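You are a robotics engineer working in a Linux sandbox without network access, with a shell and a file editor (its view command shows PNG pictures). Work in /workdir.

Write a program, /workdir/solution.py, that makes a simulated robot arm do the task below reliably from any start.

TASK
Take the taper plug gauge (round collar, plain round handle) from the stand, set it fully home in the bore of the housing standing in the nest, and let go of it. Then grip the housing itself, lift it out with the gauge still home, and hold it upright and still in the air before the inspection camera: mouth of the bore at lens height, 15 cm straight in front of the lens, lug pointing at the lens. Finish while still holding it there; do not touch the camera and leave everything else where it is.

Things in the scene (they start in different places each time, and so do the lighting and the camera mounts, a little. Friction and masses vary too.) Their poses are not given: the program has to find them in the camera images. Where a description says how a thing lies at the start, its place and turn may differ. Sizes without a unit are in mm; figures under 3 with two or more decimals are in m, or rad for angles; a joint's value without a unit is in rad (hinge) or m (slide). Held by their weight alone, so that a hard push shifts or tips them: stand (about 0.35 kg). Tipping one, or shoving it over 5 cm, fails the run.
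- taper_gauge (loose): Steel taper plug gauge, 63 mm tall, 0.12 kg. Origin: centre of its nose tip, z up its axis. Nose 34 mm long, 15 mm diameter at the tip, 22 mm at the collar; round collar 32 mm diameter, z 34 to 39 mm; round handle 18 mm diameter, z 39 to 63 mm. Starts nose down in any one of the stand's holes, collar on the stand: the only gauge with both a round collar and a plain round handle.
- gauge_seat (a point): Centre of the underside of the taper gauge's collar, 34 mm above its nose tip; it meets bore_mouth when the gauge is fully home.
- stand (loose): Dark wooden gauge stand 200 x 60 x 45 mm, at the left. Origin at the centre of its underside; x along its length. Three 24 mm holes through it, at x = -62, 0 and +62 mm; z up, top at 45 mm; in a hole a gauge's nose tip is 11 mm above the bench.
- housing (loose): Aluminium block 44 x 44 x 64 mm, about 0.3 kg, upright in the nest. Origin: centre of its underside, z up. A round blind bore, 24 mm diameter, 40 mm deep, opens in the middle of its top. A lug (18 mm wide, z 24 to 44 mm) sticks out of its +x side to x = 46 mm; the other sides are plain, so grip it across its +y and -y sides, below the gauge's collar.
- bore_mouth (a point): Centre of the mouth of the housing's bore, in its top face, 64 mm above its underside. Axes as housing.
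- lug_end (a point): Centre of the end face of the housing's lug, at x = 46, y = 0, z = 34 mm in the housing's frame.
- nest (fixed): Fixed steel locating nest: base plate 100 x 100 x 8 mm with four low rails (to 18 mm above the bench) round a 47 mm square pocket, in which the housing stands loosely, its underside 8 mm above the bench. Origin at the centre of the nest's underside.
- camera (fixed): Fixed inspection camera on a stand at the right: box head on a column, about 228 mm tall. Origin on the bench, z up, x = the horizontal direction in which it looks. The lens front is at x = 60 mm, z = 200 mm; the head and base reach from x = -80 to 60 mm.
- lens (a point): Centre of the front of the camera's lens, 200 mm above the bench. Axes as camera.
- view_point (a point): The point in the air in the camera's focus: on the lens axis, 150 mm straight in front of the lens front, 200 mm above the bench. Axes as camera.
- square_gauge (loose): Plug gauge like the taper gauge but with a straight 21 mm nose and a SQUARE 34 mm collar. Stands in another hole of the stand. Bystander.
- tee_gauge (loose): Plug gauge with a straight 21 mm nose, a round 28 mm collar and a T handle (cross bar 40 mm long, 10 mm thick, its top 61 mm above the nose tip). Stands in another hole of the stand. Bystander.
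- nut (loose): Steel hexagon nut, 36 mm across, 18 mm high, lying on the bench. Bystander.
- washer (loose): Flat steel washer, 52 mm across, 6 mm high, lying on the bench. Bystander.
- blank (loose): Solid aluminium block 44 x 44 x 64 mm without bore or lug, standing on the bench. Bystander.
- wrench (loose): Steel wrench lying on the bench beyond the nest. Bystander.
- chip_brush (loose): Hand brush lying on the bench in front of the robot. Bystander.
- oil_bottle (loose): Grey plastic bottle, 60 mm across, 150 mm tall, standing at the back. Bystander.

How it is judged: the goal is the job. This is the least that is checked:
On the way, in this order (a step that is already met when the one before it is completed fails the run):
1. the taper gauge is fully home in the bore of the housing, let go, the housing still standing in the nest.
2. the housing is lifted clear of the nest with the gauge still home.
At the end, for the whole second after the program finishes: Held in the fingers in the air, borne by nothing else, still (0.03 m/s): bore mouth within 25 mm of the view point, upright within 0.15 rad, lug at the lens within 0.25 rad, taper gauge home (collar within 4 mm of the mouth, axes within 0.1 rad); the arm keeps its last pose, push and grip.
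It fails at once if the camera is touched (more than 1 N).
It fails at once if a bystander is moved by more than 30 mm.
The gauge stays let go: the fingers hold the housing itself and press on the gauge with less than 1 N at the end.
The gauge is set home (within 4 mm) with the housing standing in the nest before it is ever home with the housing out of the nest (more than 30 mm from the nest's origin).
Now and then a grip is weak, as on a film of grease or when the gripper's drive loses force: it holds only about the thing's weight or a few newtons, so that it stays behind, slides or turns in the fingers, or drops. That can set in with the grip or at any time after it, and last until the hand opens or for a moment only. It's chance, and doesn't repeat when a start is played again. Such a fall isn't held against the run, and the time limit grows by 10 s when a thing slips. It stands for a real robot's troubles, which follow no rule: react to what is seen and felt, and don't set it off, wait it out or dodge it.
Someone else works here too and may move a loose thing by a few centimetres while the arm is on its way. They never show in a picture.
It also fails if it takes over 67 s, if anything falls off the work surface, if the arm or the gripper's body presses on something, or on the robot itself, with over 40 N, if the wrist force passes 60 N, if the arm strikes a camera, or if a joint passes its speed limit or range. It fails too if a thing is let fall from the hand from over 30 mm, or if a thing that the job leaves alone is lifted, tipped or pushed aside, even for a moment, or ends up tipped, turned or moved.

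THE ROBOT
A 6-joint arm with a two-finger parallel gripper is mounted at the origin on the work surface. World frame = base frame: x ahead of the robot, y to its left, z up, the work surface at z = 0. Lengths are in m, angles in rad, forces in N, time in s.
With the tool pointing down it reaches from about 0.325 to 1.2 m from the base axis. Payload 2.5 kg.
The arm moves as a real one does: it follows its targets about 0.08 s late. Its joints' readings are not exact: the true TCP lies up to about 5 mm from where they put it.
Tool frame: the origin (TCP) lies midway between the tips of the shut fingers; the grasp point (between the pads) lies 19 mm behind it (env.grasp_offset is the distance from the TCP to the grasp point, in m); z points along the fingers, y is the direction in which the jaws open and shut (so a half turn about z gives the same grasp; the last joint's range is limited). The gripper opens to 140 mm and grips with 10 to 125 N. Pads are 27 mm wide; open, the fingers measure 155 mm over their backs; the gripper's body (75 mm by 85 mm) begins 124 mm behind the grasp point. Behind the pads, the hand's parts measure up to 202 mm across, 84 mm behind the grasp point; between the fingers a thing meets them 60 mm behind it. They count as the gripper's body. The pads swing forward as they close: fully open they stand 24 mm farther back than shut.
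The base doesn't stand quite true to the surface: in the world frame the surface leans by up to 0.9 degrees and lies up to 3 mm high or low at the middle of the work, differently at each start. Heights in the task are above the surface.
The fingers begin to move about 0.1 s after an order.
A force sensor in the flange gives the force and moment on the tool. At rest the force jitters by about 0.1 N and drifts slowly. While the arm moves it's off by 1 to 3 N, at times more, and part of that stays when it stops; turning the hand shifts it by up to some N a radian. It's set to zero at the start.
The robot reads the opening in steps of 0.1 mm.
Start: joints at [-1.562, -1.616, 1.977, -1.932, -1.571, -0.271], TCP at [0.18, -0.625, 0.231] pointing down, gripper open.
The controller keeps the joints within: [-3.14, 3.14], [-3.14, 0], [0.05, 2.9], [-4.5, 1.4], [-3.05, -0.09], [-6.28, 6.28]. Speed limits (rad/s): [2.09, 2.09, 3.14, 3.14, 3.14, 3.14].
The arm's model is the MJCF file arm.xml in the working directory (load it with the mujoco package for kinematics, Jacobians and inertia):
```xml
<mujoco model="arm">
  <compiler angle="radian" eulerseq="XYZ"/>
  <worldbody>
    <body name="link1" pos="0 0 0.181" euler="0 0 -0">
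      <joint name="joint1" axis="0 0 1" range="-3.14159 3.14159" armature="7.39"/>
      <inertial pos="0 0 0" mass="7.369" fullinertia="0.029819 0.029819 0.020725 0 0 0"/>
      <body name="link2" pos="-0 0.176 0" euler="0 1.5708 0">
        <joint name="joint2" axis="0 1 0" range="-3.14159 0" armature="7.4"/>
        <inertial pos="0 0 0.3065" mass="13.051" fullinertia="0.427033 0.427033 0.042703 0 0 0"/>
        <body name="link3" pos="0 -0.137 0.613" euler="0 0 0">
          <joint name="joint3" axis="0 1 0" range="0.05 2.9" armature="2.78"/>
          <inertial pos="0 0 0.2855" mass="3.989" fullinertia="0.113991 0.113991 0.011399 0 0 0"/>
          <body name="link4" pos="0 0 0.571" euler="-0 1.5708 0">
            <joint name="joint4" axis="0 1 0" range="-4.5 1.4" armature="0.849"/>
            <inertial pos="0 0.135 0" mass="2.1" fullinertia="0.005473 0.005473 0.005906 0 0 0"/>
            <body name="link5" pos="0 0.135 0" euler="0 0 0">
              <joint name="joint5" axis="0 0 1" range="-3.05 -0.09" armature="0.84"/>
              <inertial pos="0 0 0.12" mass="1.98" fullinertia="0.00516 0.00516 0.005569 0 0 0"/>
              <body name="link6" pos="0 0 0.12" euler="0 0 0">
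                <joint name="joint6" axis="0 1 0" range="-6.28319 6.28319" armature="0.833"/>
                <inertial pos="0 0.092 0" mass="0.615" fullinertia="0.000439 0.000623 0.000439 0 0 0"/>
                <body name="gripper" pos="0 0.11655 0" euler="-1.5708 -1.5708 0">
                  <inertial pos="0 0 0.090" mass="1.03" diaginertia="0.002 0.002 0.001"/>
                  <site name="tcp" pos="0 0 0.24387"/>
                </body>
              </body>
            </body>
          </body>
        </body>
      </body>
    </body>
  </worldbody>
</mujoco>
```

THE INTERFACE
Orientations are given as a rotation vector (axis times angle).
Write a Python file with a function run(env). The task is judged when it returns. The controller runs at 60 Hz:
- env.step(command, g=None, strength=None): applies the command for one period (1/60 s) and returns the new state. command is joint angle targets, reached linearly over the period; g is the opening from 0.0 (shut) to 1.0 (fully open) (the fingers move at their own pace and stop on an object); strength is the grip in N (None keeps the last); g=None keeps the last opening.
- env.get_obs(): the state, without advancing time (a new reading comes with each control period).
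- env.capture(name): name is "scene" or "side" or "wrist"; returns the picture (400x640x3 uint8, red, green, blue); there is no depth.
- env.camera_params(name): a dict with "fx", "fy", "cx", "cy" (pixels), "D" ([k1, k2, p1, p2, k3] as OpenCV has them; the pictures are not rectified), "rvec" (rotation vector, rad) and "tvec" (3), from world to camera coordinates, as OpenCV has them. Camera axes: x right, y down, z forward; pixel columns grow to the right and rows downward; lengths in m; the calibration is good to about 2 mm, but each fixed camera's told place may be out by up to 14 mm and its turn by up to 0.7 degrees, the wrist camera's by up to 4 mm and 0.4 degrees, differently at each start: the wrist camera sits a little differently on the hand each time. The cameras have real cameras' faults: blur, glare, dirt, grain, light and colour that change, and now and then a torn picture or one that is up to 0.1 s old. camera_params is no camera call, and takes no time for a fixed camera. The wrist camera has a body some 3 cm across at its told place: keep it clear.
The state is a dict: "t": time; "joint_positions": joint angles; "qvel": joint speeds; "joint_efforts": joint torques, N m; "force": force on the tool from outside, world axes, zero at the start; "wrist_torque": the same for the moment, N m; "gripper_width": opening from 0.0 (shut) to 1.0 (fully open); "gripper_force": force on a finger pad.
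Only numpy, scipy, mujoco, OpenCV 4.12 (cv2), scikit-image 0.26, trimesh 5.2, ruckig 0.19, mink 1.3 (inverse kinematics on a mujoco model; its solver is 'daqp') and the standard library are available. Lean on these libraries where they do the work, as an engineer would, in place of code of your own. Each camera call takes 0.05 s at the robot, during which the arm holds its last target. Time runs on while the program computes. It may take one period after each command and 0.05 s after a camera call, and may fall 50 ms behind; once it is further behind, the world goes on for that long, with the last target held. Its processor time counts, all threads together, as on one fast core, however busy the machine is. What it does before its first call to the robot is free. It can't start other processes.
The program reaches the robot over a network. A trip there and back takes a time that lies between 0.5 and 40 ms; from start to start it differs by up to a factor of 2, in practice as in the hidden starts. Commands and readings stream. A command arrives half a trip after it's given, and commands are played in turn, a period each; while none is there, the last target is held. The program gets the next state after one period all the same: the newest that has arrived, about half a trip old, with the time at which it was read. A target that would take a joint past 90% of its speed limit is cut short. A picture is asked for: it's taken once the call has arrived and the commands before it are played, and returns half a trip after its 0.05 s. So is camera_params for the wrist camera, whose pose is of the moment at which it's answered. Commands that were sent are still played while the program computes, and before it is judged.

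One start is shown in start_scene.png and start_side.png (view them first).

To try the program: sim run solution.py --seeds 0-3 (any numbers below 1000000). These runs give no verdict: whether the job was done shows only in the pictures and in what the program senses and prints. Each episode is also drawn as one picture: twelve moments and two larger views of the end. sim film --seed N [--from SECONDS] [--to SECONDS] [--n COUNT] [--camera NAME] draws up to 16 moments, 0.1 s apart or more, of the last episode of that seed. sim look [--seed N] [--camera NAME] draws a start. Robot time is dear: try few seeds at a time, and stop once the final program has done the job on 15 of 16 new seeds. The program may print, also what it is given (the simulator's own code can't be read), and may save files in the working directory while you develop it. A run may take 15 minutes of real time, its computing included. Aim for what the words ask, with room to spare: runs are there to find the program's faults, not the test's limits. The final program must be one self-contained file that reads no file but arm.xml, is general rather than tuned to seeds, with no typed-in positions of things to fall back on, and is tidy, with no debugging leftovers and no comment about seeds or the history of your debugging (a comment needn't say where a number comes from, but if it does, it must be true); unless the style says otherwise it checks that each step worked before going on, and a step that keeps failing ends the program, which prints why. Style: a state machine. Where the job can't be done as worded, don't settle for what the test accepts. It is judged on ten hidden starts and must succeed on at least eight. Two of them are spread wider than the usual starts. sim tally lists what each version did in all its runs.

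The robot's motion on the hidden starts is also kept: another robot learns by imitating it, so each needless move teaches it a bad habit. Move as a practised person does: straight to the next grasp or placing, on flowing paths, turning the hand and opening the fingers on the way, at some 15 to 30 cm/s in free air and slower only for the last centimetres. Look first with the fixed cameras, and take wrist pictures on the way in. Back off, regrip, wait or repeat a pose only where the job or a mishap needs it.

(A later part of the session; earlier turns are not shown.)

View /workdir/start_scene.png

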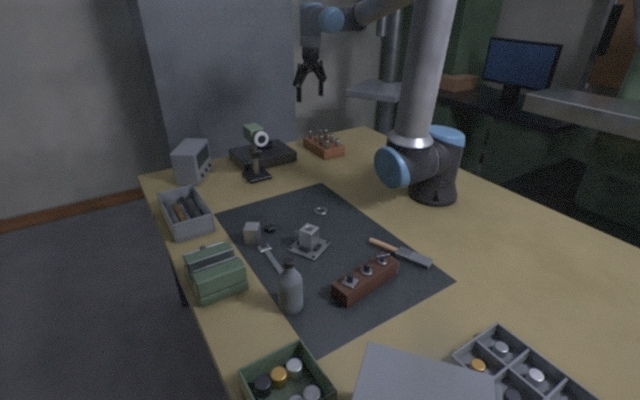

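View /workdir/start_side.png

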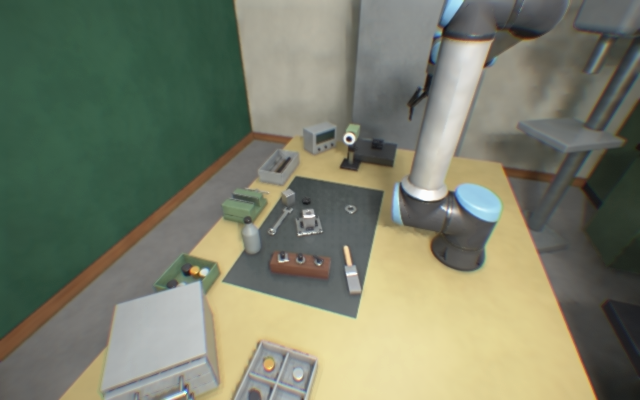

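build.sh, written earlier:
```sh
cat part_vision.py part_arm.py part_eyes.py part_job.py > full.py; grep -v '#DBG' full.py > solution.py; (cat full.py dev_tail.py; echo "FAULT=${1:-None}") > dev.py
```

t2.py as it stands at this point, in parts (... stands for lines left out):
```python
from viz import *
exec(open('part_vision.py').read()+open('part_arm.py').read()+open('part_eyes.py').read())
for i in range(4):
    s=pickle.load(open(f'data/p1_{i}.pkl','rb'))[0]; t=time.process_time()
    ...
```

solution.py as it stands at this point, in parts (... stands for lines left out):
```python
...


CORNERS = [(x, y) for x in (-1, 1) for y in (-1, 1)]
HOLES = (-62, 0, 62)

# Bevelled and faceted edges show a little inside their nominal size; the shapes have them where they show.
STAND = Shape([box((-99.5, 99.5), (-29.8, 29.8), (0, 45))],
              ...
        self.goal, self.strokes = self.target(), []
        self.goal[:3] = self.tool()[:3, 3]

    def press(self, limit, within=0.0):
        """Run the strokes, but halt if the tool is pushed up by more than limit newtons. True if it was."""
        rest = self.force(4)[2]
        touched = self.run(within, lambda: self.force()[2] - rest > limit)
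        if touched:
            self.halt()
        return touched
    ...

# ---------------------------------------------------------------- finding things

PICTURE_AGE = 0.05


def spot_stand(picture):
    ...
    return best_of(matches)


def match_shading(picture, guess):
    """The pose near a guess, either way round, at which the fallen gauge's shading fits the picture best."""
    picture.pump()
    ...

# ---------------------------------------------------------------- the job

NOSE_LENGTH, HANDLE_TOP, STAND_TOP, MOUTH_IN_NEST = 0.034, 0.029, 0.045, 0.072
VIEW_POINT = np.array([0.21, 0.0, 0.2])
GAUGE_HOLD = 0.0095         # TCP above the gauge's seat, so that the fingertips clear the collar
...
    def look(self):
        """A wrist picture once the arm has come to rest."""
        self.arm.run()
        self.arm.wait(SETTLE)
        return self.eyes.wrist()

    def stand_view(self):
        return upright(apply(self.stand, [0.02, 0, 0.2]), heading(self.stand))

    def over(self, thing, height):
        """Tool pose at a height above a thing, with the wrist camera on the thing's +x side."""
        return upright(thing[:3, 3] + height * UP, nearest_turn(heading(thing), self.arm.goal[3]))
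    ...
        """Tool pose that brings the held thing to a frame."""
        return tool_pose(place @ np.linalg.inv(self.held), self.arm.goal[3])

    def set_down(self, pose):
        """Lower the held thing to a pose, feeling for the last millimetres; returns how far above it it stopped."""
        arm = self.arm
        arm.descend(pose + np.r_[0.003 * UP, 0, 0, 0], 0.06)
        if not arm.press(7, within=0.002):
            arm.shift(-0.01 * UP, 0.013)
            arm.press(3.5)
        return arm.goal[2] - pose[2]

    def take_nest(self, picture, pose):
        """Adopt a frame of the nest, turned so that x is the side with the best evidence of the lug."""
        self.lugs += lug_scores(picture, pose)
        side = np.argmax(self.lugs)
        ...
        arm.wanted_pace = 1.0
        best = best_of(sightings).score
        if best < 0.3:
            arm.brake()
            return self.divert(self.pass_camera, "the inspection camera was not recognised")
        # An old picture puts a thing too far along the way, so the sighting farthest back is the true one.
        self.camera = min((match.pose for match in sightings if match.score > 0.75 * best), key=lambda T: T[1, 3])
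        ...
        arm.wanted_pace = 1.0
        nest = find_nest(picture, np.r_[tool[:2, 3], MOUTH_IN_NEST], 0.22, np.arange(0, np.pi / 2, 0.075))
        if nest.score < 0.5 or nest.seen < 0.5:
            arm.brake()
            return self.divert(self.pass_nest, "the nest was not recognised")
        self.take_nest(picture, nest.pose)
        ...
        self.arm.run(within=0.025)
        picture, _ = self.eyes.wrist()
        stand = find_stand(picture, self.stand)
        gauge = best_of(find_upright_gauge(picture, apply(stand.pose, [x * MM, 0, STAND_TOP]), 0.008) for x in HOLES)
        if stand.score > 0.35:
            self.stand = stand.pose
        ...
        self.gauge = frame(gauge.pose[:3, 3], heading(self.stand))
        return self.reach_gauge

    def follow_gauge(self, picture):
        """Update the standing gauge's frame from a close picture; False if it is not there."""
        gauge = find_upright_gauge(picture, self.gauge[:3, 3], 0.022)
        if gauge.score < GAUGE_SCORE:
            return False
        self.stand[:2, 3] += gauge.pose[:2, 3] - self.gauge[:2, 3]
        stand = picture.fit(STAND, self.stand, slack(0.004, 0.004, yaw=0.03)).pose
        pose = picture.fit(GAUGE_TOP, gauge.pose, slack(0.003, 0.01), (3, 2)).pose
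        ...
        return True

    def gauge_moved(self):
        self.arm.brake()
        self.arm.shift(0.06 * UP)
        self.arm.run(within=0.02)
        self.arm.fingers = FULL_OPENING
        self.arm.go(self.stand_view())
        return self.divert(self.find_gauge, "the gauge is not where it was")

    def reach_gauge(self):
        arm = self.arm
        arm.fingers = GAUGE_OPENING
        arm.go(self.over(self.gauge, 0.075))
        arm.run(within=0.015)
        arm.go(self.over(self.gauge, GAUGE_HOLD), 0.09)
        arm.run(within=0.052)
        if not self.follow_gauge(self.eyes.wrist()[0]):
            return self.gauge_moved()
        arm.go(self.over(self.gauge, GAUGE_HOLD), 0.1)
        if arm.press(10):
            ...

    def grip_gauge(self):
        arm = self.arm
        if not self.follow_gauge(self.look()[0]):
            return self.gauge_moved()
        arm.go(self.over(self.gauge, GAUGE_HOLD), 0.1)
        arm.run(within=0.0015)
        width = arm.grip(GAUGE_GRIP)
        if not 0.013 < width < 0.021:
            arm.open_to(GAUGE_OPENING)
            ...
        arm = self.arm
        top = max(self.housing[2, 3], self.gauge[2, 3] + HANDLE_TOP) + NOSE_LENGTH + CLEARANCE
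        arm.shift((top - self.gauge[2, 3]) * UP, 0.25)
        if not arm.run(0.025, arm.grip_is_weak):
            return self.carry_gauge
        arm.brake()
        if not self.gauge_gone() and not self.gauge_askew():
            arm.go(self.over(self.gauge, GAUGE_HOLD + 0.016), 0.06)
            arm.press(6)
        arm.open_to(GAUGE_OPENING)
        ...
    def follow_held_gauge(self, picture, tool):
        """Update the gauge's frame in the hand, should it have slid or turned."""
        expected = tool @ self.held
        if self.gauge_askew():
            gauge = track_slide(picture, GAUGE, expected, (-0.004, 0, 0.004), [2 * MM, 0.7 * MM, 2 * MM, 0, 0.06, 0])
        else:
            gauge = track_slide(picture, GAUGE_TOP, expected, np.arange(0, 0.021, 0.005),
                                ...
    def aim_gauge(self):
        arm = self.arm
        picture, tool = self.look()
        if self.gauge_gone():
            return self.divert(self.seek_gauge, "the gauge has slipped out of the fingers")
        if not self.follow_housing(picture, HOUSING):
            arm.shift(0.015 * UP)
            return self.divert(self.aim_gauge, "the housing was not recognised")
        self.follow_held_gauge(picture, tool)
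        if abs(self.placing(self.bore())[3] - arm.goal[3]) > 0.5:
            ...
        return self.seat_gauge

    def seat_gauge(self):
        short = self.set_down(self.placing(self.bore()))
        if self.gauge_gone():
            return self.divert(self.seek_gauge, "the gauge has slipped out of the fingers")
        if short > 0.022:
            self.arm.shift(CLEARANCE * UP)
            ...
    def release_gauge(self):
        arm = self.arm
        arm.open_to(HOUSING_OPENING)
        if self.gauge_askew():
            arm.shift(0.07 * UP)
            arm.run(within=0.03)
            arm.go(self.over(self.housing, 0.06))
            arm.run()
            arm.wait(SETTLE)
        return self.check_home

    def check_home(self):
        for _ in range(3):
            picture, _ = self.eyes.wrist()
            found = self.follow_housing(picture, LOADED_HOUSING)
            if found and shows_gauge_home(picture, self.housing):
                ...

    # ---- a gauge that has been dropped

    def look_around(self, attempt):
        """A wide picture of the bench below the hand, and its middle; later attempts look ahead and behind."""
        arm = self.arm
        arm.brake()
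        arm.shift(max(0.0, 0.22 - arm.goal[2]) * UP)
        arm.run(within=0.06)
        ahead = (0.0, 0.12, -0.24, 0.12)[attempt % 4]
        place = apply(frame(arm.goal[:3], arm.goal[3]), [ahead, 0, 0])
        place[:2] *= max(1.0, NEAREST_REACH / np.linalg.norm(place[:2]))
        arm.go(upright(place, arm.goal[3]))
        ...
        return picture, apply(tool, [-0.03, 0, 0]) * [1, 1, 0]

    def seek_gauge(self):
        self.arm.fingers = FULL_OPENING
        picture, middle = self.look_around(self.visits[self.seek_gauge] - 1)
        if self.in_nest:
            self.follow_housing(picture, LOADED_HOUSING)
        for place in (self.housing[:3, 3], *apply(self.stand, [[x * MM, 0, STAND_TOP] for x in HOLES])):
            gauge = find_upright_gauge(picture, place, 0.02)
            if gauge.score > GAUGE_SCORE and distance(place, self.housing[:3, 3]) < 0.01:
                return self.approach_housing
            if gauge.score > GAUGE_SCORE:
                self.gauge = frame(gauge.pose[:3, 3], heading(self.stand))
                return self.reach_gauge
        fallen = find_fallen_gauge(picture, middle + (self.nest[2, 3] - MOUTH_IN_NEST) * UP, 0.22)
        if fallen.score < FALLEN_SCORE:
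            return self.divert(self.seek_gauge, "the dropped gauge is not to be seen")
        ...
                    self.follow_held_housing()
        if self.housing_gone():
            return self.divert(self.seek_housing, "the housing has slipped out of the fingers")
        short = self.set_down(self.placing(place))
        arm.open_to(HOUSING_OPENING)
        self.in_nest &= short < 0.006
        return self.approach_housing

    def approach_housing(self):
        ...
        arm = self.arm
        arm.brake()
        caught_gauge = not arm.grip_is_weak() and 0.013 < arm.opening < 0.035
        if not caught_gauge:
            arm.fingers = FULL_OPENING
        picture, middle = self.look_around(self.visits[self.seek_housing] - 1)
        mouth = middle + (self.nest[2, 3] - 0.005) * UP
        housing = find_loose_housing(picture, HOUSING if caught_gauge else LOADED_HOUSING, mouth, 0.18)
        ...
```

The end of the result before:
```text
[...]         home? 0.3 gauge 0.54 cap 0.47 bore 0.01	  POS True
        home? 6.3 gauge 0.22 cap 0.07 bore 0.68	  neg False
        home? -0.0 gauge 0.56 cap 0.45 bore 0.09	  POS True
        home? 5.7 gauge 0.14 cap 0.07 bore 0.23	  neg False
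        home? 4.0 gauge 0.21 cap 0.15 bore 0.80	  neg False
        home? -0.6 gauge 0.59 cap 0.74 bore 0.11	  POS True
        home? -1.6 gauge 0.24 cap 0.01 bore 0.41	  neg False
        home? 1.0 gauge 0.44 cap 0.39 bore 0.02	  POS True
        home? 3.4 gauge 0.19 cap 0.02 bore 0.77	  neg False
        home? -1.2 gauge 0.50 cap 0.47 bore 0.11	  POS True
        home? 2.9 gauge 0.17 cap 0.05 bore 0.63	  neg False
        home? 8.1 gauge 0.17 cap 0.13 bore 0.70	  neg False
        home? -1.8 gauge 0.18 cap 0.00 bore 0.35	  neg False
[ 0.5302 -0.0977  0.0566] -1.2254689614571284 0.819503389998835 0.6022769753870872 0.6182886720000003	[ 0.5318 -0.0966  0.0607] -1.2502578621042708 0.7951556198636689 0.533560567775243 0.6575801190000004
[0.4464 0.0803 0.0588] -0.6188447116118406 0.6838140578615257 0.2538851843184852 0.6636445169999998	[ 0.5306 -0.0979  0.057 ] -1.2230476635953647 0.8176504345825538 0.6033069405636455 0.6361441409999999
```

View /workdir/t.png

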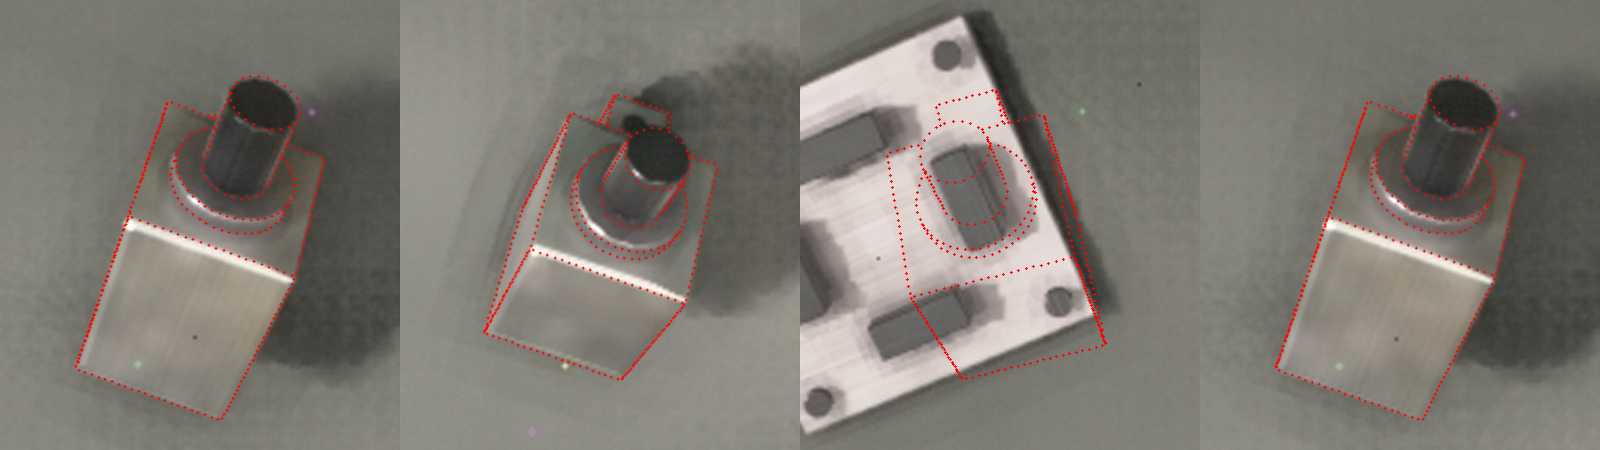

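```bash
cd /workdir; python - <<'E'
def rep(s,a,b):
    assert s.count(a)==1,(a,s.count(a)); return s.replace(a,b)
s=open('part_arm.py').read()
s=rep(s,'''    def press(self, limit, within=0.0):
        """Run the strokes, but halt if the tool is pushed up by more than limit newtons. True if it was."""
        rest = self.force(4)[2]
        touched = self.run(within, lambda: self.force()[2] - rest > limit)
''','''    def press(self, limit, within=0.0, until=lambda: False):
        """As run, but halts at once, also if the tool is pushed up by more than limit newtons."""
        rest = self.force(4)[2]
        touched = self.run(within, lambda: self.force()[2] - rest > limit or until())
''')
open('part_arm.py','w').write(s)
s=open('part_job.py').read()
s=rep(s,"def set_down(self, pose):","def set_down(self, pose, gone):")
s=rep(s,"arm.press(7, within=0.002)","arm.press(7, 0.002, gone)"); s=rep(s,"arm.press(3.5)","arm.press(3.5, until=gone)")
s=rep(s,"self.set_down(self.placing(self.bore()))","self.set_down(self.placing(self.bore()), self.gauge_gone)")
s=rep(s,'''        if self.gauge_gone():
            return self.divert(self.seek_gauge, "the gauge has slipped out of the fingers")
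        if short''','''        if self.gauge_gone():
            return self.divert(self.release_gauge, "the gauge has slipped out of the fingers over the bore")
        if short''')
s=rep(s,'''        short = self.set_down(self.placing(place))
''','''        short = self.set_down(self.placing(place), self.housing_gone)
''')
s=rep(s,'''        self.in_nest &= short < 0.006
''','''        self.in_nest = self.in_nest and short < 0.006
''')
s=rep(s,'''        self.arm.brake()
        self.arm.shift(0.06 * UP)
        self.arm.run(within=0.02)
        self.arm.fingers = FULL_OPENING
        self.arm.go(self.stand_view())
''','''        arm = self.arm
        arm.brake()
        arm.shift(0.06 * UP)
        arm.run(within=0.03)
        arm.go(self.stand_view())
        arm.run(within=0.04)
        arm.fingers = FULL_OPENING
        arm.run()
''')
s=rep(s,'''    def follow_gauge(self, picture):
        """Update the standing gauge's frame from a close picture; False if it is not there."""
        gauge = find_upright_gauge(picture, self.gauge[:3, 3], 0.022)
        if gauge.score < GAUGE_SCORE:
            return False
''','''    def follow_gauge(self):
        """Update the standing gauge's frame from a close picture; False if it is not there."""
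        for _ in range(2):
            picture, _ = self.eyes.wrist()
            gauge = find_upright_gauge(picture, self.gauge[:3, 3], 0.022)
            if gauge.score > GAUGE_SCORE:
                break
        else:
            return False
''')
s=rep(s,"self.follow_gauge(self.eyes.wrist()[0])","self.follow_gauge()")
s=rep(s,'''        if not self.follow_gauge(self.look()[0]):
            return self.gauge_moved()
        arm.go(self.over(self.gauge, GAUGE_HOLD), 0.1)
        arm.run(within=0.0015)
''','''        arm.wait(SETTLE)
        if not self.follow_gauge():
            return self.gauge_moved()
        arm.descend(self.over(self.gauge, GAUGE_HOLD), 0.1)
        if arm.press(10, within=0.0015):
            return self.gauge_moved()
''')
a=s.index("        arm.brake()\n        if not self.gauge_gone() and not"); b=s.index("    def bore(")
s=s[:a]+'''        if self.gauge_askew():
            return self.carry_gauge
        arm.brake()
        sunk = self.over(self.gauge, GAUGE_HOLD + 0.016)
        if arm.goal[2] > sunk[2]:
            arm.go(sunk, 0.06)
            arm.press(6, until=self.gauge_gone)
        arm.open_to(GAUGE_OPENING)
        return self.divert(self.grip_gauge, "the grip on the gauge gave way")

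'''+s[b:]
s=rep(s,'''        if not arm.run(0.025, arm.grip_is_weak):
            return self.carry_gauge
        if self.gauge_askew():
            return self.carry_gauge
''','''        if not arm.run(0.025, self.gauge_gone if self.gauge_askew() else arm.grip_is_weak):
            return self.carry_gauge
        if self.gauge_askew():
            return self.divert(self.seek_gauge, "the gauge has slipped out of the fingers")
''')
s=rep(s,"            arm.shift(0.015 * UP)\n","            arm.shift(0.01 * (self.visits[self.aim_gauge] - 1) * UP)\n")
s=rep(s,"def look_around(self, attempt):","def look_around(self, attempt, fingers=FULL_OPENING):")
s=rep(s,'''        arm.run(within=0.06)
        ahead''','''        arm.run(within=0.06)
        arm.fingers = fingers
        ahead''')
s=rep(s,'''        self.arm.fingers = FULL_OPENING
        picture, middle = self.look_around(self.visits[self.seek_gauge] - 1)
        if self.in_nest:
            self.follow_housing(picture, LOADED_HOUSING)
        for place in (self.housing[:3, 3], *apply(self.stand, [[x * MM, 0, STAND_TOP] for x in HOLES])):
            gauge = find_upright_gauge(picture, place, 0.02)
            self.note(f"upright? {gauge.score:.2f}")  #DBG
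            if gauge.score > GAUGE_SCORE and distance(place, self.housing[:3, 3]) < 0.01:
                return self.approach_housing
            if gauge.score > GAUGE_SCORE:
                self.gauge = frame(gauge.pose[:3, 3], heading(self.stand))
                return self.reach_gauge
''','''        picture, middle = self.look_around(self.visits[self.seek_gauge] - 1)
        if self.follow_housing(picture, LOADED_HOUSING) and shows_gauge_home(picture, self.housing):
            return self.approach_housing
        gauge = find_gauge_in_stand(picture, self.stand, 0.02)
        if gauge.score > GAUGE_SCORE:
            self.gauge = frame(gauge.pose[:3, 3], heading(self.stand))
            return self.reach_gauge
''')
s=rep(s,"best_of(find_upright_gauge(picture, apply(stand.pose, [x * MM, 0, STAND_TOP]), 0.008) for x in HOLES)","find_gauge_in_stand(picture, stand.pose, 0.008)")
s=rep(s,'''        if not caught_gauge:
            arm.fingers = FULL_OPENING
        picture, middle = self.look_around(self.visits[self.seek_housing] - 1)''','''        picture, middle = self.look_around(self.visits[self.seek_housing] - 1, 0.0 if caught_gauge else FULL_OPENING)''')
s=rep(s,"NOSE_LENGTH, HANDLE_TOP, STAND_TOP, MOUTH_IN_NEST = 0.034, 0.029, 0.045, 0.072","NOSE_LENGTH, HANDLE_TOP, MOUTH_IN_NEST = 0.034, 0.029, 0.072")
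s=rep(s,'''        if self.gauge_askew():
            arm.shift(0.07''','''        if self.gauge_askew():
            arm.shift(0.07''')
open('part_job.py','w').write(s)
s=open('part_vision.py').read()
s=rep(s,"HOLES = (-62, 0, 62)\n","HOLES, STAND_TOP = (-62, 0, 62), 0.045\n")
open('part_vision.py','w').write('''"""Seat the taper gauge in the housing, then hold the housing before the inspection camera.

The fixed cameras give the rough places of the stand and the lens. All else is measured in wrist
pictures, by fitting the edges of simple 3-D shapes. Job is the state machine; without mishap it runs

    survey, pass_camera, pass_nest, find_gauge, reach_gauge, grip_gauge, lift_gauge, carry_gauge,
    aim_gauge, seat_gauge, release_gauge, check_home, grip_housing, lift_housing, present_housing,
    check_hold.

Its other states recover from a thing that has slipped or fallen.
"""
'''+s)
s=open('part_eyes.py').read()
s=rep(s,"def match_shading(",'''def find_gauge_in_stand(picture, stand, reach):
    return best_of(find_upright_gauge(picture, apply(stand, [x * MM, 0, STAND_TOP]), reach) for x in HOLES)


def match_shading(''')
s=rep(s,"PICTURE_AGE = 0.05\n","PICTURE_AGE = 0.05          # of a fresh picture, against the first reading after it\n")
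open('part_eyes.py','w').write(s)
E
sh build.sh; sed -n '/-- the job/,$p' solution.py; awk 'length>120' solution.py; python -c "import solution"
```

```text
# ---------------------------------------------------------------- the job

NOSE_LENGTH, HANDLE_TOP, MOUTH_IN_NEST = 0.034, 0.029, 0.072
VIEW_POINT = np.array([0.21, 0.0, 0.2])
GAUGE_HOLD = 0.0095         # TCP above the gauge's seat, so that the fingertips clear the collar
HOUSING_HOLD = 0.01         # TCP below the housing's middle, so that the fingertips clear the nest's rails
GAUGE_GRIP, HOUSING_GRIP, FULL_GRIP = 25.0, 60.0, 125.0
NARROW_OPENING, GAUGE_OPENING, HOUSING_OPENING = 0.036, 0.056, 0.075
GAUGE_SCORE, FALLEN_SCORE = 0.42, 0.5
CLEARANCE = 0.022           # under the carried gauge's nose
SLIP = 0.006                # a held housing that has shifted by more has slipped
NEAREST_REACH, WRIST_LENGTH = 0.36, 0.36
SETTLE = 0.1                # a picture may be this old, so one that must be exact waits this long
MAX_VISITS = 5

Hold = namedtuple("Hold", "picture in_world in_hand slip")


def block_shift(before, after):
    """How far the farthest corner of the housing moves between two frames."""
    return np.linalg.norm(apply(after, BLOCK.vertices) - apply(before, BLOCK.vertices), axis=1).max()


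class Failed(Exception):
    """The job cannot go on; the message says why."""


class Job:
    """The state machine. Each state does one step, checks it and returns the next state."""

    def __init__(self, env):
        self.arm = Arm(env)
        self.eyes = Eyes(env, self.arm)
        self.visits = Counter()
        self.trouble = ""
        self.lens = None                                    # rough place, from the fixed cameras
        self.camera = self.stand = self.nest = None         # frames in the world
        self.gauge = self.housing = None
        self.in_nest = True                                 # the housing's place, while it is not held
        self.held = None                                    # frame of the held thing in the tool frame
        self.lugs = np.zeros(4)                             # evidence for the lug on each side of self.nest

    def run(self):
        state = self.survey
        while state:
            self.visits[state] += 1
            if self.visits[state] > MAX_VISITS:
                raise Failed(f"{state.__name__} was tried {MAX_VISITS} times; last trouble: {self.trouble}")
            self.note(state.__name__)
            state = state()

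    def note(self, text):
        print(f"{self.arm.state['t']:5.1f} s  {text}")

    def divert(self, state, trouble):
        self.trouble = trouble
        self.note(f"  {trouble}")
        return state

    def look(self):
        """A wrist picture once the arm has come to rest."""
        self.arm.run()
        self.arm.wait(SETTLE)
        return self.eyes.wrist()

    def stand_view(self):
        return upright(apply(self.stand, [0.02, 0, 0.2]), heading(self.stand))

    def over(self, thing, height):
        """Tool pose at a height above a thing, with the wrist camera on the thing's +x side."""
        return upright(thing[:3, 3] + height * UP, nearest_turn(heading(thing), self.arm.goal[3]))

    def placing(self, place):
        """Tool pose that brings the held thing to a frame."""
        return tool_pose(place @ np.linalg.inv(self.held), self.arm.goal[3])

    def set_down(self, pose, gone):
        """Lower the held thing to a pose, feeling for the last millimetres; returns how far above it it stopped."""
        arm = self.arm
        arm.descend(pose + np.r_[0.003 * UP, 0, 0, 0], 0.06)
        if not arm.press(7, 0.002, gone):
            arm.shift(-0.01 * UP, 0.013)
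            arm.press(3.5, until=gone)
        return arm.goal[2] - pose[2]

    def take_nest(self, picture, pose):
        """Adopt a frame of the nest, turned so that x is the side with the best evidence of the lug."""
        self.lugs += lug_scores(picture, pose)
        side = np.argmax(self.lugs)
        self.nest, self.lugs = pose @ frame(yaw=side * np.pi / 2), np.roll(self.lugs, -side)
        self.housing = self.nest

    def gauge_gone(self):
        return self.arm.opening < 0.012

    def gauge_askew(self):
        """Whether the gauge is held at a slant, as it is when picked up from the bench."""
        return lean(DOWN @ self.held) > 0.5

    # ---- on the way to the stand

    def survey(self):
        pictures = [self.eyes.fixed(name) for name in ("scene", "side")]
        stands = [stand for stand in map(spot_stand, pictures) if stand is not None]
        self.lens = spot_lens(pictures)
        if not stands or self.lens is None:
            return self.divert(self.survey, "the fixed cameras do not show the stand and the lens")
        if not self.eyes.calibrate():
            return self.divert(self.survey, "the wrist camera does not show the fingertips")
        x, y, yaw = np.mean(stands, axis=0) if distance(stands[0][:2], stands[-1][:2]) < 0.06 else stands[-1]
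        self.stand = frame((x, y, 0), yaw)
        return self.pass_camera

    def pass_camera(self):
        arm, again = self.arm, self.visits[self.pass_camera] > 1
        head = self.lens - [0, 0.06, 0]
        arm.go(upright([head[0] - 0.02, head[1], 0.4 if again else 0.31], -0.4))
        arm.run(within=0.07)
        arm.go(self.stand_view())
        arm.wait(0.1)
        arm.wanted_pace = 0.55
        sightings = []
        for _ in range(2):
            arm.wait(0.2)
            sightings.append(find_camera(self.eyes.wrist()[0], head, 0.16 if again else 0.09))
        arm.wanted_pace = 1.0
        best = best_of(sightings).score
        if best < 0.3:
            arm.brake()
            return self.divert(self.pass_camera, "the inspection camera was not recognised")
        # An old picture puts a thing too far along the way, so the sighting farthest back is the true one.
        self.camera = min((match.pose for match in sightings if match.score > 0.75 * best), key=lambda T: T[1, 3])
        return self.pass_nest

    def pass_nest(self):
        arm, again = self.arm, self.visits[self.pass_nest] > 1
        middle = 0.4 * self.lens + 0.6 * self.stand[:3, 3]
        if again:
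            arm.go(upright([middle[0] + 0.03, middle[1], 0.4], 0.0))
            arm.run()
            arm.go(self.stand_view())
        else:
            arm.run(until=lambda: arm.target()[1] > middle[1] - 0.03)
            arm.wanted_pace = 0.55
            arm.wait(0.1)
        picture, tool = self.eyes.wrist()
        arm.wanted_pace = 1.0
        nest = find_nest(picture, np.r_[tool[:2, 3], MOUTH_IN_NEST], 0.22, np.arange(0, np.pi / 2, 0.075))
        if nest.score < 0.5 or nest.seen < 0.5:
            arm.brake()
            return self.divert(self.pass_nest, "the nest was not recognised")
        self.take_nest(picture, nest.pose)
        return self.find_gauge

    # ---- the gauge

    def find_gauge(self):
        self.arm.run(within=0.025)
        picture, _ = self.eyes.wrist()
        stand = find_stand(picture, self.stand)
        gauge = find_gauge_in_stand(picture, stand.pose, 0.008)
        if stand.score > 0.35:
            self.stand = stand.pose
        if stand.score <= 0.35 or gauge.score < GAUGE_SCORE:
            if self.held is not None:
                return self.divert(self.seek_gauge, "the gauge has not fallen back into the stand")
            self.arm.go(self.stand_view() - np.r_[0.015 * self.visits[self.find_gauge] * UP, 0, 0, 0])
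            self.arm.run()
            return self.divert(self.find_gauge, "the taper gauge was not recognised in the stand")
        self.gauge = frame(gauge.pose[:3, 3], heading(self.stand))
        return self.reach_gauge

    def follow_gauge(self):
        """Update the standing gauge's frame from a close picture; False if it is not there."""
        for _ in range(2):
            picture, _ = self.eyes.wrist()
            gauge = find_upright_gauge(picture, self.gauge[:3, 3], 0.022)
            if gauge.score > GAUGE_SCORE:
                break
        else:
            return False
        self.stand[:2, 3] += gauge.pose[:2, 3] - self.gauge[:2, 3]
        stand = picture.fit(STAND, self.stand, slack(0.004, 0.004, yaw=0.03)).pose
        pose = picture.fit(GAUGE_TOP, gauge.pose, slack(0.003, 0.01), (3, 2)).pose
        pose[2, 3] = np.median([pose[2, 3], stand[2, 3] + STAND_TOP, self.gauge[2, 3]])
        self.gauge[:3, 3] = picture.fit(GAUGE_TOP, pose, slack(0.003), (3, 2)).pose[:3, 3]
        return True

    def gauge_moved(self):
        arm = self.arm
        arm.brake()
        arm.shift(0.06 * UP)
        arm.run(within=0.03)
        arm.go(self.stand_view())
        arm.run(within=0.04)
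        arm.fingers = FULL_OPENING
        arm.run()
        return self.divert(self.find_gauge, "the gauge is not where it was")

    def reach_gauge(self):
        arm = self.arm
        arm.fingers = GAUGE_OPENING
        arm.go(self.over(self.gauge, 0.075))
        arm.run(within=0.015)
        arm.go(self.over(self.gauge, GAUGE_HOLD), 0.09)
        arm.run(within=0.052)
        if not self.follow_gauge():
            return self.gauge_moved()
        arm.go(self.over(self.gauge, GAUGE_HOLD), 0.1)
        if arm.press(10):
            return self.gauge_moved()
        return self.grip_gauge

    def grip_gauge(self):
        arm = self.arm
        arm.wait(SETTLE)
        if not self.follow_gauge():
            return self.gauge_moved()
        arm.descend(self.over(self.gauge, GAUGE_HOLD), 0.1)
        if arm.press(10, within=0.0015):
            return self.gauge_moved()
        width = arm.grip(GAUGE_GRIP)
        if not 0.013 < width < 0.021:
            arm.open_to(GAUGE_OPENING)
            return self.divert(self.reach_gauge, f"the fingers stopped at {width / MM:.0f} mm, not on the handle")
        self.held = np.linalg.inv(arm.tool()) @ self.gauge
        return self.lift_gauge

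    def lift_gauge(self):
        arm = self.arm
        top = max(self.housing[2, 3], self.gauge[2, 3] + HANDLE_TOP) + NOSE_LENGTH + CLEARANCE
        arm.shift((top - self.gauge[2, 3]) * UP, 0.25)
        if not arm.run(0.025, self.gauge_gone if self.gauge_askew() else arm.grip_is_weak):
            return self.carry_gauge
        if self.gauge_askew():
            return self.divert(self.seek_gauge, "the gauge has slipped out of the fingers")
        arm.brake()
        sunk = self.over(self.gauge, GAUGE_HOLD + 0.016)
        if arm.goal[2] > sunk[2]:
            arm.go(sunk, 0.06)
            arm.press(6, until=self.gauge_gone)
        arm.open_to(GAUGE_OPENING)
        return self.divert(self.grip_gauge, "the grip on the gauge gave way")

    def bore(self, height=0.0):
        """The gauge's frame at a height above home. A slanting hand leans away from the inspection camera."""
        yaw = heading(self.camera) if self.gauge_askew() else heading(self.housing)
        return frame(self.housing[:3, 3] + height * UP, yaw)

    def carry_gauge(self):
        self.arm.go(self.placing(self.bore(NOSE_LENGTH + CLEARANCE)))
        if self.arm.run(until=self.gauge_gone):
            return self.divert(self.seek_gauge, "the gauge has slipped out of the fingers")
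        return self.aim_gauge

    def follow_housing(self, picture, shape):
        """Update the housing's frame from a close picture; False if it does not show."""
        if not self.in_nest:
            housing = picture.fit(shape, self.housing, slack(3 * MM, 3 * MM, 0.03, 0.05), (8, 6, 4, 3, 2))
            if housing.score > 0.35:
                self.housing = housing.pose
            return housing.score > 0.35
        nest = find_nest(picture, self.nest[:3, 3], 0.04, heading(self.nest) + np.arange(-0.1, 0.11, 0.05))
        if nest.score < 0.5 or nest.seen < 0.3:
            return False
        self.take_nest(picture, nest.pose)
        housing = picture.fit(shape, self.nest, slack(1 * MM, 0.5 * MM, yaw=0.02), (4, 3, 2))
        self.housing = housing.pose
        return True

    def follow_held_gauge(self, picture, tool):
        """Update the gauge's frame in the hand, should it have slid or turned."""
        expected = tool @ self.held
        if self.gauge_askew():
            gauge = track_slide(picture, GAUGE, expected, (-0.004, 0, 0.004), [2 * MM, 0.7 * MM, 2 * MM, 0, 0.06, 0])
        else:
            gauge = track_slide(picture, GAUGE_TOP, expected, np.arange(0, 0.021, 0.005),
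                                [0.5 * MM, 0.7 * MM, 4 * MM, 0, 0.03, 0])
        if gauge.score > 0.4 and (self.gauge_askew() or distance(gauge.pose[:3, 3], expected[:3, 3]) > 0.0035):
            self.held = np.linalg.inv(tool) @ gauge.pose

    def aim_gauge(self):
        arm = self.arm
        picture, tool = self.look()
        if self.gauge_gone():
            return self.divert(self.seek_gauge, "the gauge has slipped out of the fingers")
        if not self.follow_housing(picture, HOUSING):
            arm.shift(0.01 * (self.visits[self.aim_gauge] - 1) * UP)
            return self.divert(self.aim_gauge, "the housing was not recognised")
        self.follow_held_gauge(picture, tool)
        if abs(self.placing(self.bore())[3] - arm.goal[3]) > 0.5:
            return self.divert(self.carry_gauge, "the lug is on another side")
        return self.seat_gauge

    def seat_gauge(self):
        short = self.set_down(self.placing(self.bore()), self.gauge_gone)
        if self.gauge_gone():
            return self.divert(self.release_gauge, "the gauge has slipped out of the fingers over the bore")
        if short > 0.022:
            self.arm.shift(CLEARANCE * UP)
            return self.divert(self.aim_gauge, "the gauge's nose met the rim of the bore")
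        return self.release_gauge

    def release_gauge(self):
        arm = self.arm
        arm.open_to(HOUSING_OPENING)
        if self.gauge_askew():
            arm.shift(0.07 * UP)
            arm.run(within=0.03)
            arm.go(self.over(self.housing, 0.06))
            arm.run()
            arm.wait(SETTLE)
        return self.check_home

    def check_home(self):
        for _ in range(3):
            picture, _ = self.eyes.wrist()
            found = self.follow_housing(picture, LOADED_HOUSING)
            if found and shows_gauge_home(picture, self.housing):
                return self.grip_housing
        if found:
            return self.divert(self.seek_gauge, "the gauge is not home")
        return self.divert(self.seek_housing, "the housing is not where it was")

    # ---- a gauge that has been dropped

    def look_around(self, attempt, fingers=FULL_OPENING):
        """A wide picture of the bench below the hand, and its middle; later attempts look ahead and behind."""
        arm = self.arm
        arm.brake()
        arm.shift(max(0.0, 0.22 - arm.goal[2]) * UP)
        arm.run(within=0.06)
        arm.fingers = fingers
        ahead = (0.0, 0.12, -0.24, 0.12)[attempt % 4]
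        place = apply(frame(arm.goal[:3], arm.goal[3]), [ahead, 0, 0])
        place[:2] *= max(1.0, NEAREST_REACH / np.linalg.norm(place[:2]))
        arm.go(upright(place, arm.goal[3]))
        picture, tool = self.look()
        return picture, apply(tool, [-0.03, 0, 0]) * [1, 1, 0]

    def seek_gauge(self):
        picture, middle = self.look_around(self.visits[self.seek_gauge] - 1)
        if self.follow_housing(picture, LOADED_HOUSING) and shows_gauge_home(picture, self.housing):
            return self.approach_housing
        gauge = find_gauge_in_stand(picture, self.stand, 0.02)
        if gauge.score > GAUGE_SCORE:
            self.gauge = frame(gauge.pose[:3, 3], heading(self.stand))
            return self.reach_gauge
        fallen = find_fallen_gauge(picture, middle + (self.nest[2, 3] - MOUTH_IN_NEST) * UP, 0.22)
        if fallen.score < FALLEN_SCORE:
            return self.divert(self.seek_gauge, "the dropped gauge is not to be seen")
        self.gauge = fallen.pose @ LYING
        return self.reach_fallen_gauge

    def has_room(self, tool):
        """Whether the fingers can come in along their length to a tool frame, past the stand and the housing."""
        fingers = np.vstack(finger_hulls(NARROW_OPENING))
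        swept = apply(tool, np.vstack([fingers - back * UP for back in np.arange(0, 0.08, 0.008)]))
        blocks = [(self.stand, (102, 32, 47)), (self.stand, (84, 22, 77)), (self.housing, (25, 25, 3))]
        for place, (x, y, top) in blocks:
            local = apply(np.linalg.inv(place), swept) / MM
            if np.any((np.abs(local[:, 0]) < x) & (np.abs(local[:, 1]) < y) & (local[:, 2] < top)):
                return False
        return np.linalg.norm(apply(tool, -WRIST_LENGTH * UP)[:2]) > NEAREST_REACH

    def slanting_grip(self, back):
        """Tool pose on the fallen gauge's handle, or `back` short of it, the hand leaning away from the nose."""
        yaw = nearest_turn(heading(self.gauge), 0.0)
        for slant in np.radians([30, 15]):
            pad_corner = 0.0135 * np.sin(lean(self.gauge) - slant)
            pose = np.r_[apply(self.gauge, (0.008 + pad_corner) * UP), yaw, -slant, 0]
            if self.has_room(tool_frame(pose)):
                return np.r_[apply(tool_frame(pose), -back * UP), pose[3:]]
        raise Failed("the dropped gauge lies where the fingers have no room to grip it")

    def reach_fallen_gauge(self):
        arm = self.arm
        arm.fingers = GAUGE_OPENING
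        arm.go(self.slanting_grip(0.075), 0.2)
        if arm.press(12):
            return self.divert(self.seek_gauge, "something is in the way of the dropped gauge")
        fallen = find_fallen_gauge(self.look()[0], (self.gauge @ np.linalg.inv(LYING))[:3, 3], 0.05)
        if fallen.score < FALLEN_SCORE:
            return self.divert(self.seek_gauge, "the dropped gauge has rolled away")
        before, self.gauge = self.gauge, fallen.pose @ LYING
        if distance(before[:3, 3], self.gauge[:3, 3]) > 0.008:
            return self.divert(self.reach_fallen_gauge, "the dropped gauge is still rolling")
        return self.grip_fallen_gauge

    def grip_fallen_gauge(self):
        arm = self.arm
        arm.fingers = NARROW_OPENING
        arm.go(self.slanting_grip(0.06), 0.1)
        arm.run(within=0.003)
        arm.go(self.slanting_grip(0.0), 0.04)
        if arm.press(6):
            arm.shift(0.002 * UP)
            arm.run()
        width = arm.grip(1.4 * GAUGE_GRIP)
        if not 0.013 < width < 0.021:
            arm.open_to(NARROW_OPENING)
            arm.go(self.slanting_grip(0.075), 0.15)
            return self.divert(self.reach_fallen_gauge, f"the fingers stopped at {width / MM:.0f} mm, not on the handle")
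        self.held = np.linalg.inv(arm.tool()) @ self.gauge
        return self.lift_gauge

    # ---- the housing

    def grip_housing(self):
        arm = self.arm
        middle = frame(apply(self.housing, -0.032 * UP), heading(self.housing))
        arm.descend(self.over(middle, -HOUSING_HOLD), 0.12)
        if arm.press(10):
            return self.divert(self.seek_housing, "the fingers met something beside the housing")
        width = arm.grip(HOUSING_GRIP)
        if not 0.039 < width < 0.047:
            arm.open_to(HOUSING_OPENING)
            return self.divert(self.seek_housing, f"the fingers stopped at {width / MM:.0f} mm, not on the housing")
        self.held = np.linalg.inv(arm.tool()) @ self.housing
        return self.lift_housing

    def housing_gone(self):
        return self.arm.opening < 0.034 or self.arm.opening > 0.05

    def follow_held_housing(self):
        """Measure the held housing in a new picture, and adopt its frame in the hand if it has slipped."""
        for _ in range(3):
            picture, tool = self.eyes.wrist()
            housing = track_slide(picture, LOADED_HOUSING, tool @ self.held, np.arange(0, 0.036, 0.007),
                                  [2 * MM, 0.7 * MM, 4 * MM, 0, 0.08, 0.01])
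            held = np.linalg.inv(tool) @ housing.pose
            slip = block_shift(self.held, held)
            if self.housing_gone():
                break
            if housing.score > 0.25:
                if slip > SLIP:
                    self.held = held
                return Hold(picture, housing.pose, held, slip)
        return Hold(picture, tool @ self.held, self.held, np.inf)

    def lift_housing(self):
        arm = self.arm
        arm.shift(0.05 * UP, 0.15)
        if arm.run(0.022, arm.grip_is_weak) or self.follow_held_housing().slip > SLIP:
            return self.divert(self.put_housing_back, "the grip on the housing gave way")
        return self.present_housing

    def present_housing(self):
        arm = self.arm
        view = apply(self.camera, VIEW_POINT)
        view[2] = VIEW_POINT[2] + self.nest[2, 3] - MOUTH_IN_NEST
        arm.go(self.placing(frame(view, heading(self.camera) + np.pi)), 0.24)
        if arm.run(until=arm.grip_is_weak):
            return self.divert(self.steady_housing, "the grip on the housing gave way")
        return self.check_hold

    def check_hold(self):
        for _ in range(3):
            hold = self.follow_held_housing()
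            if hold.slip > SLIP or self.arm.grip_is_weak():
                return self.divert(self.steady_housing, "the housing has slipped in the fingers")
            if shows_gauge_home(hold.picture, hold.in_world):
                self.note("the housing is held before the camera with the gauge home")
                return None
        return self.divert(self.put_housing_back, "the gauge is not seen home")

    def steady_housing(self):
        """After a slip: go on if the grip is firm again and still deep enough, otherwise take a new grip."""
        arm = self.arm
        arm.strength = FULL_GRIP
        arm.brake()
        before = self.follow_held_housing()
        if before.slip < np.inf and not arm.grip_is_weak():
            arm.wait(SETTLE)
            after = self.follow_held_housing()
            steady = after.slip < SLIP and block_shift(before.in_hand, after.in_hand) < 0.0025
            if steady and not arm.grip_is_weak() and after.in_hand[2, 3] < -0.02 and lean(after.in_world) < 0.1:
                return self.present_housing
        return self.put_housing_back

    def put_housing_back(self):
        arm = self.arm
        arm.brake()
        place = self.nest if self.in_nest else self.housing
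        if not self.housing_gone():
            self.follow_held_housing()
            above = self.placing(place) + np.r_[0.016 * UP, 0, 0, 0]
            if distance(above[:2], arm.goal[:2]) > 0.008:
                arm.go(above, 0.2)
                if not arm.run(until=self.housing_gone):
                    self.follow_held_housing()
        if self.housing_gone():
            return self.divert(self.seek_housing, "the housing has slipped out of the fingers")
        short = self.set_down(self.placing(place), self.housing_gone)
        arm.open_to(HOUSING_OPENING)
        self.in_nest = self.in_nest and short < 0.006
        return self.approach_housing

    def approach_housing(self):
        arm = self.arm
        arm.fingers = HOUSING_OPENING
        arm.go(self.over(self.housing, 0.05 if arm.goal[2] > self.housing[2, 3] + 0.05 else GAUGE_HOLD), 0.2)
        arm.run()
        arm.wait(SETTLE)
        return self.check_home

    def seek_housing(self):
        arm = self.arm
        arm.brake()
        caught_gauge = not arm.grip_is_weak() and 0.013 < arm.opening < 0.035
        picture, middle = self.look_around(self.visits[self.seek_housing] - 1, 0.0 if caught_gauge else FULL_OPENING)
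        mouth = middle + (self.nest[2, 3] - 0.005) * UP
        housing = find_loose_housing(picture, HOUSING if caught_gauge else LOADED_HOUSING, mouth, 0.18)
        if housing.score < 0.4 and not caught_gauge:
            housing = find_tipped_housing(picture, mouth - 0.067 * UP, heading(self.housing))
        if housing.score < 0.4:
            return self.divert(self.seek_housing, "the housing is not to be seen standing; it may have fallen over")
        self.housing = housing.pose
        self.in_nest = distance(self.housing[:3, 3], self.nest[:3, 3]) < 0.006
        if caught_gauge:
            self.held = DOWN @ frame(-GAUGE_HOLD * UP)
            return self.carry_gauge
        return self.approach_housing


def run(env):
    cv2.setNumThreads(1)
    try:
        Job(env).run()
    except Failed as reason:
        print(f"stopped: {reason}")
            return self.divert(self.reach_fallen_gauge, f"the fingers stopped at {width / MM:.0f} mm, not on the handle")
```

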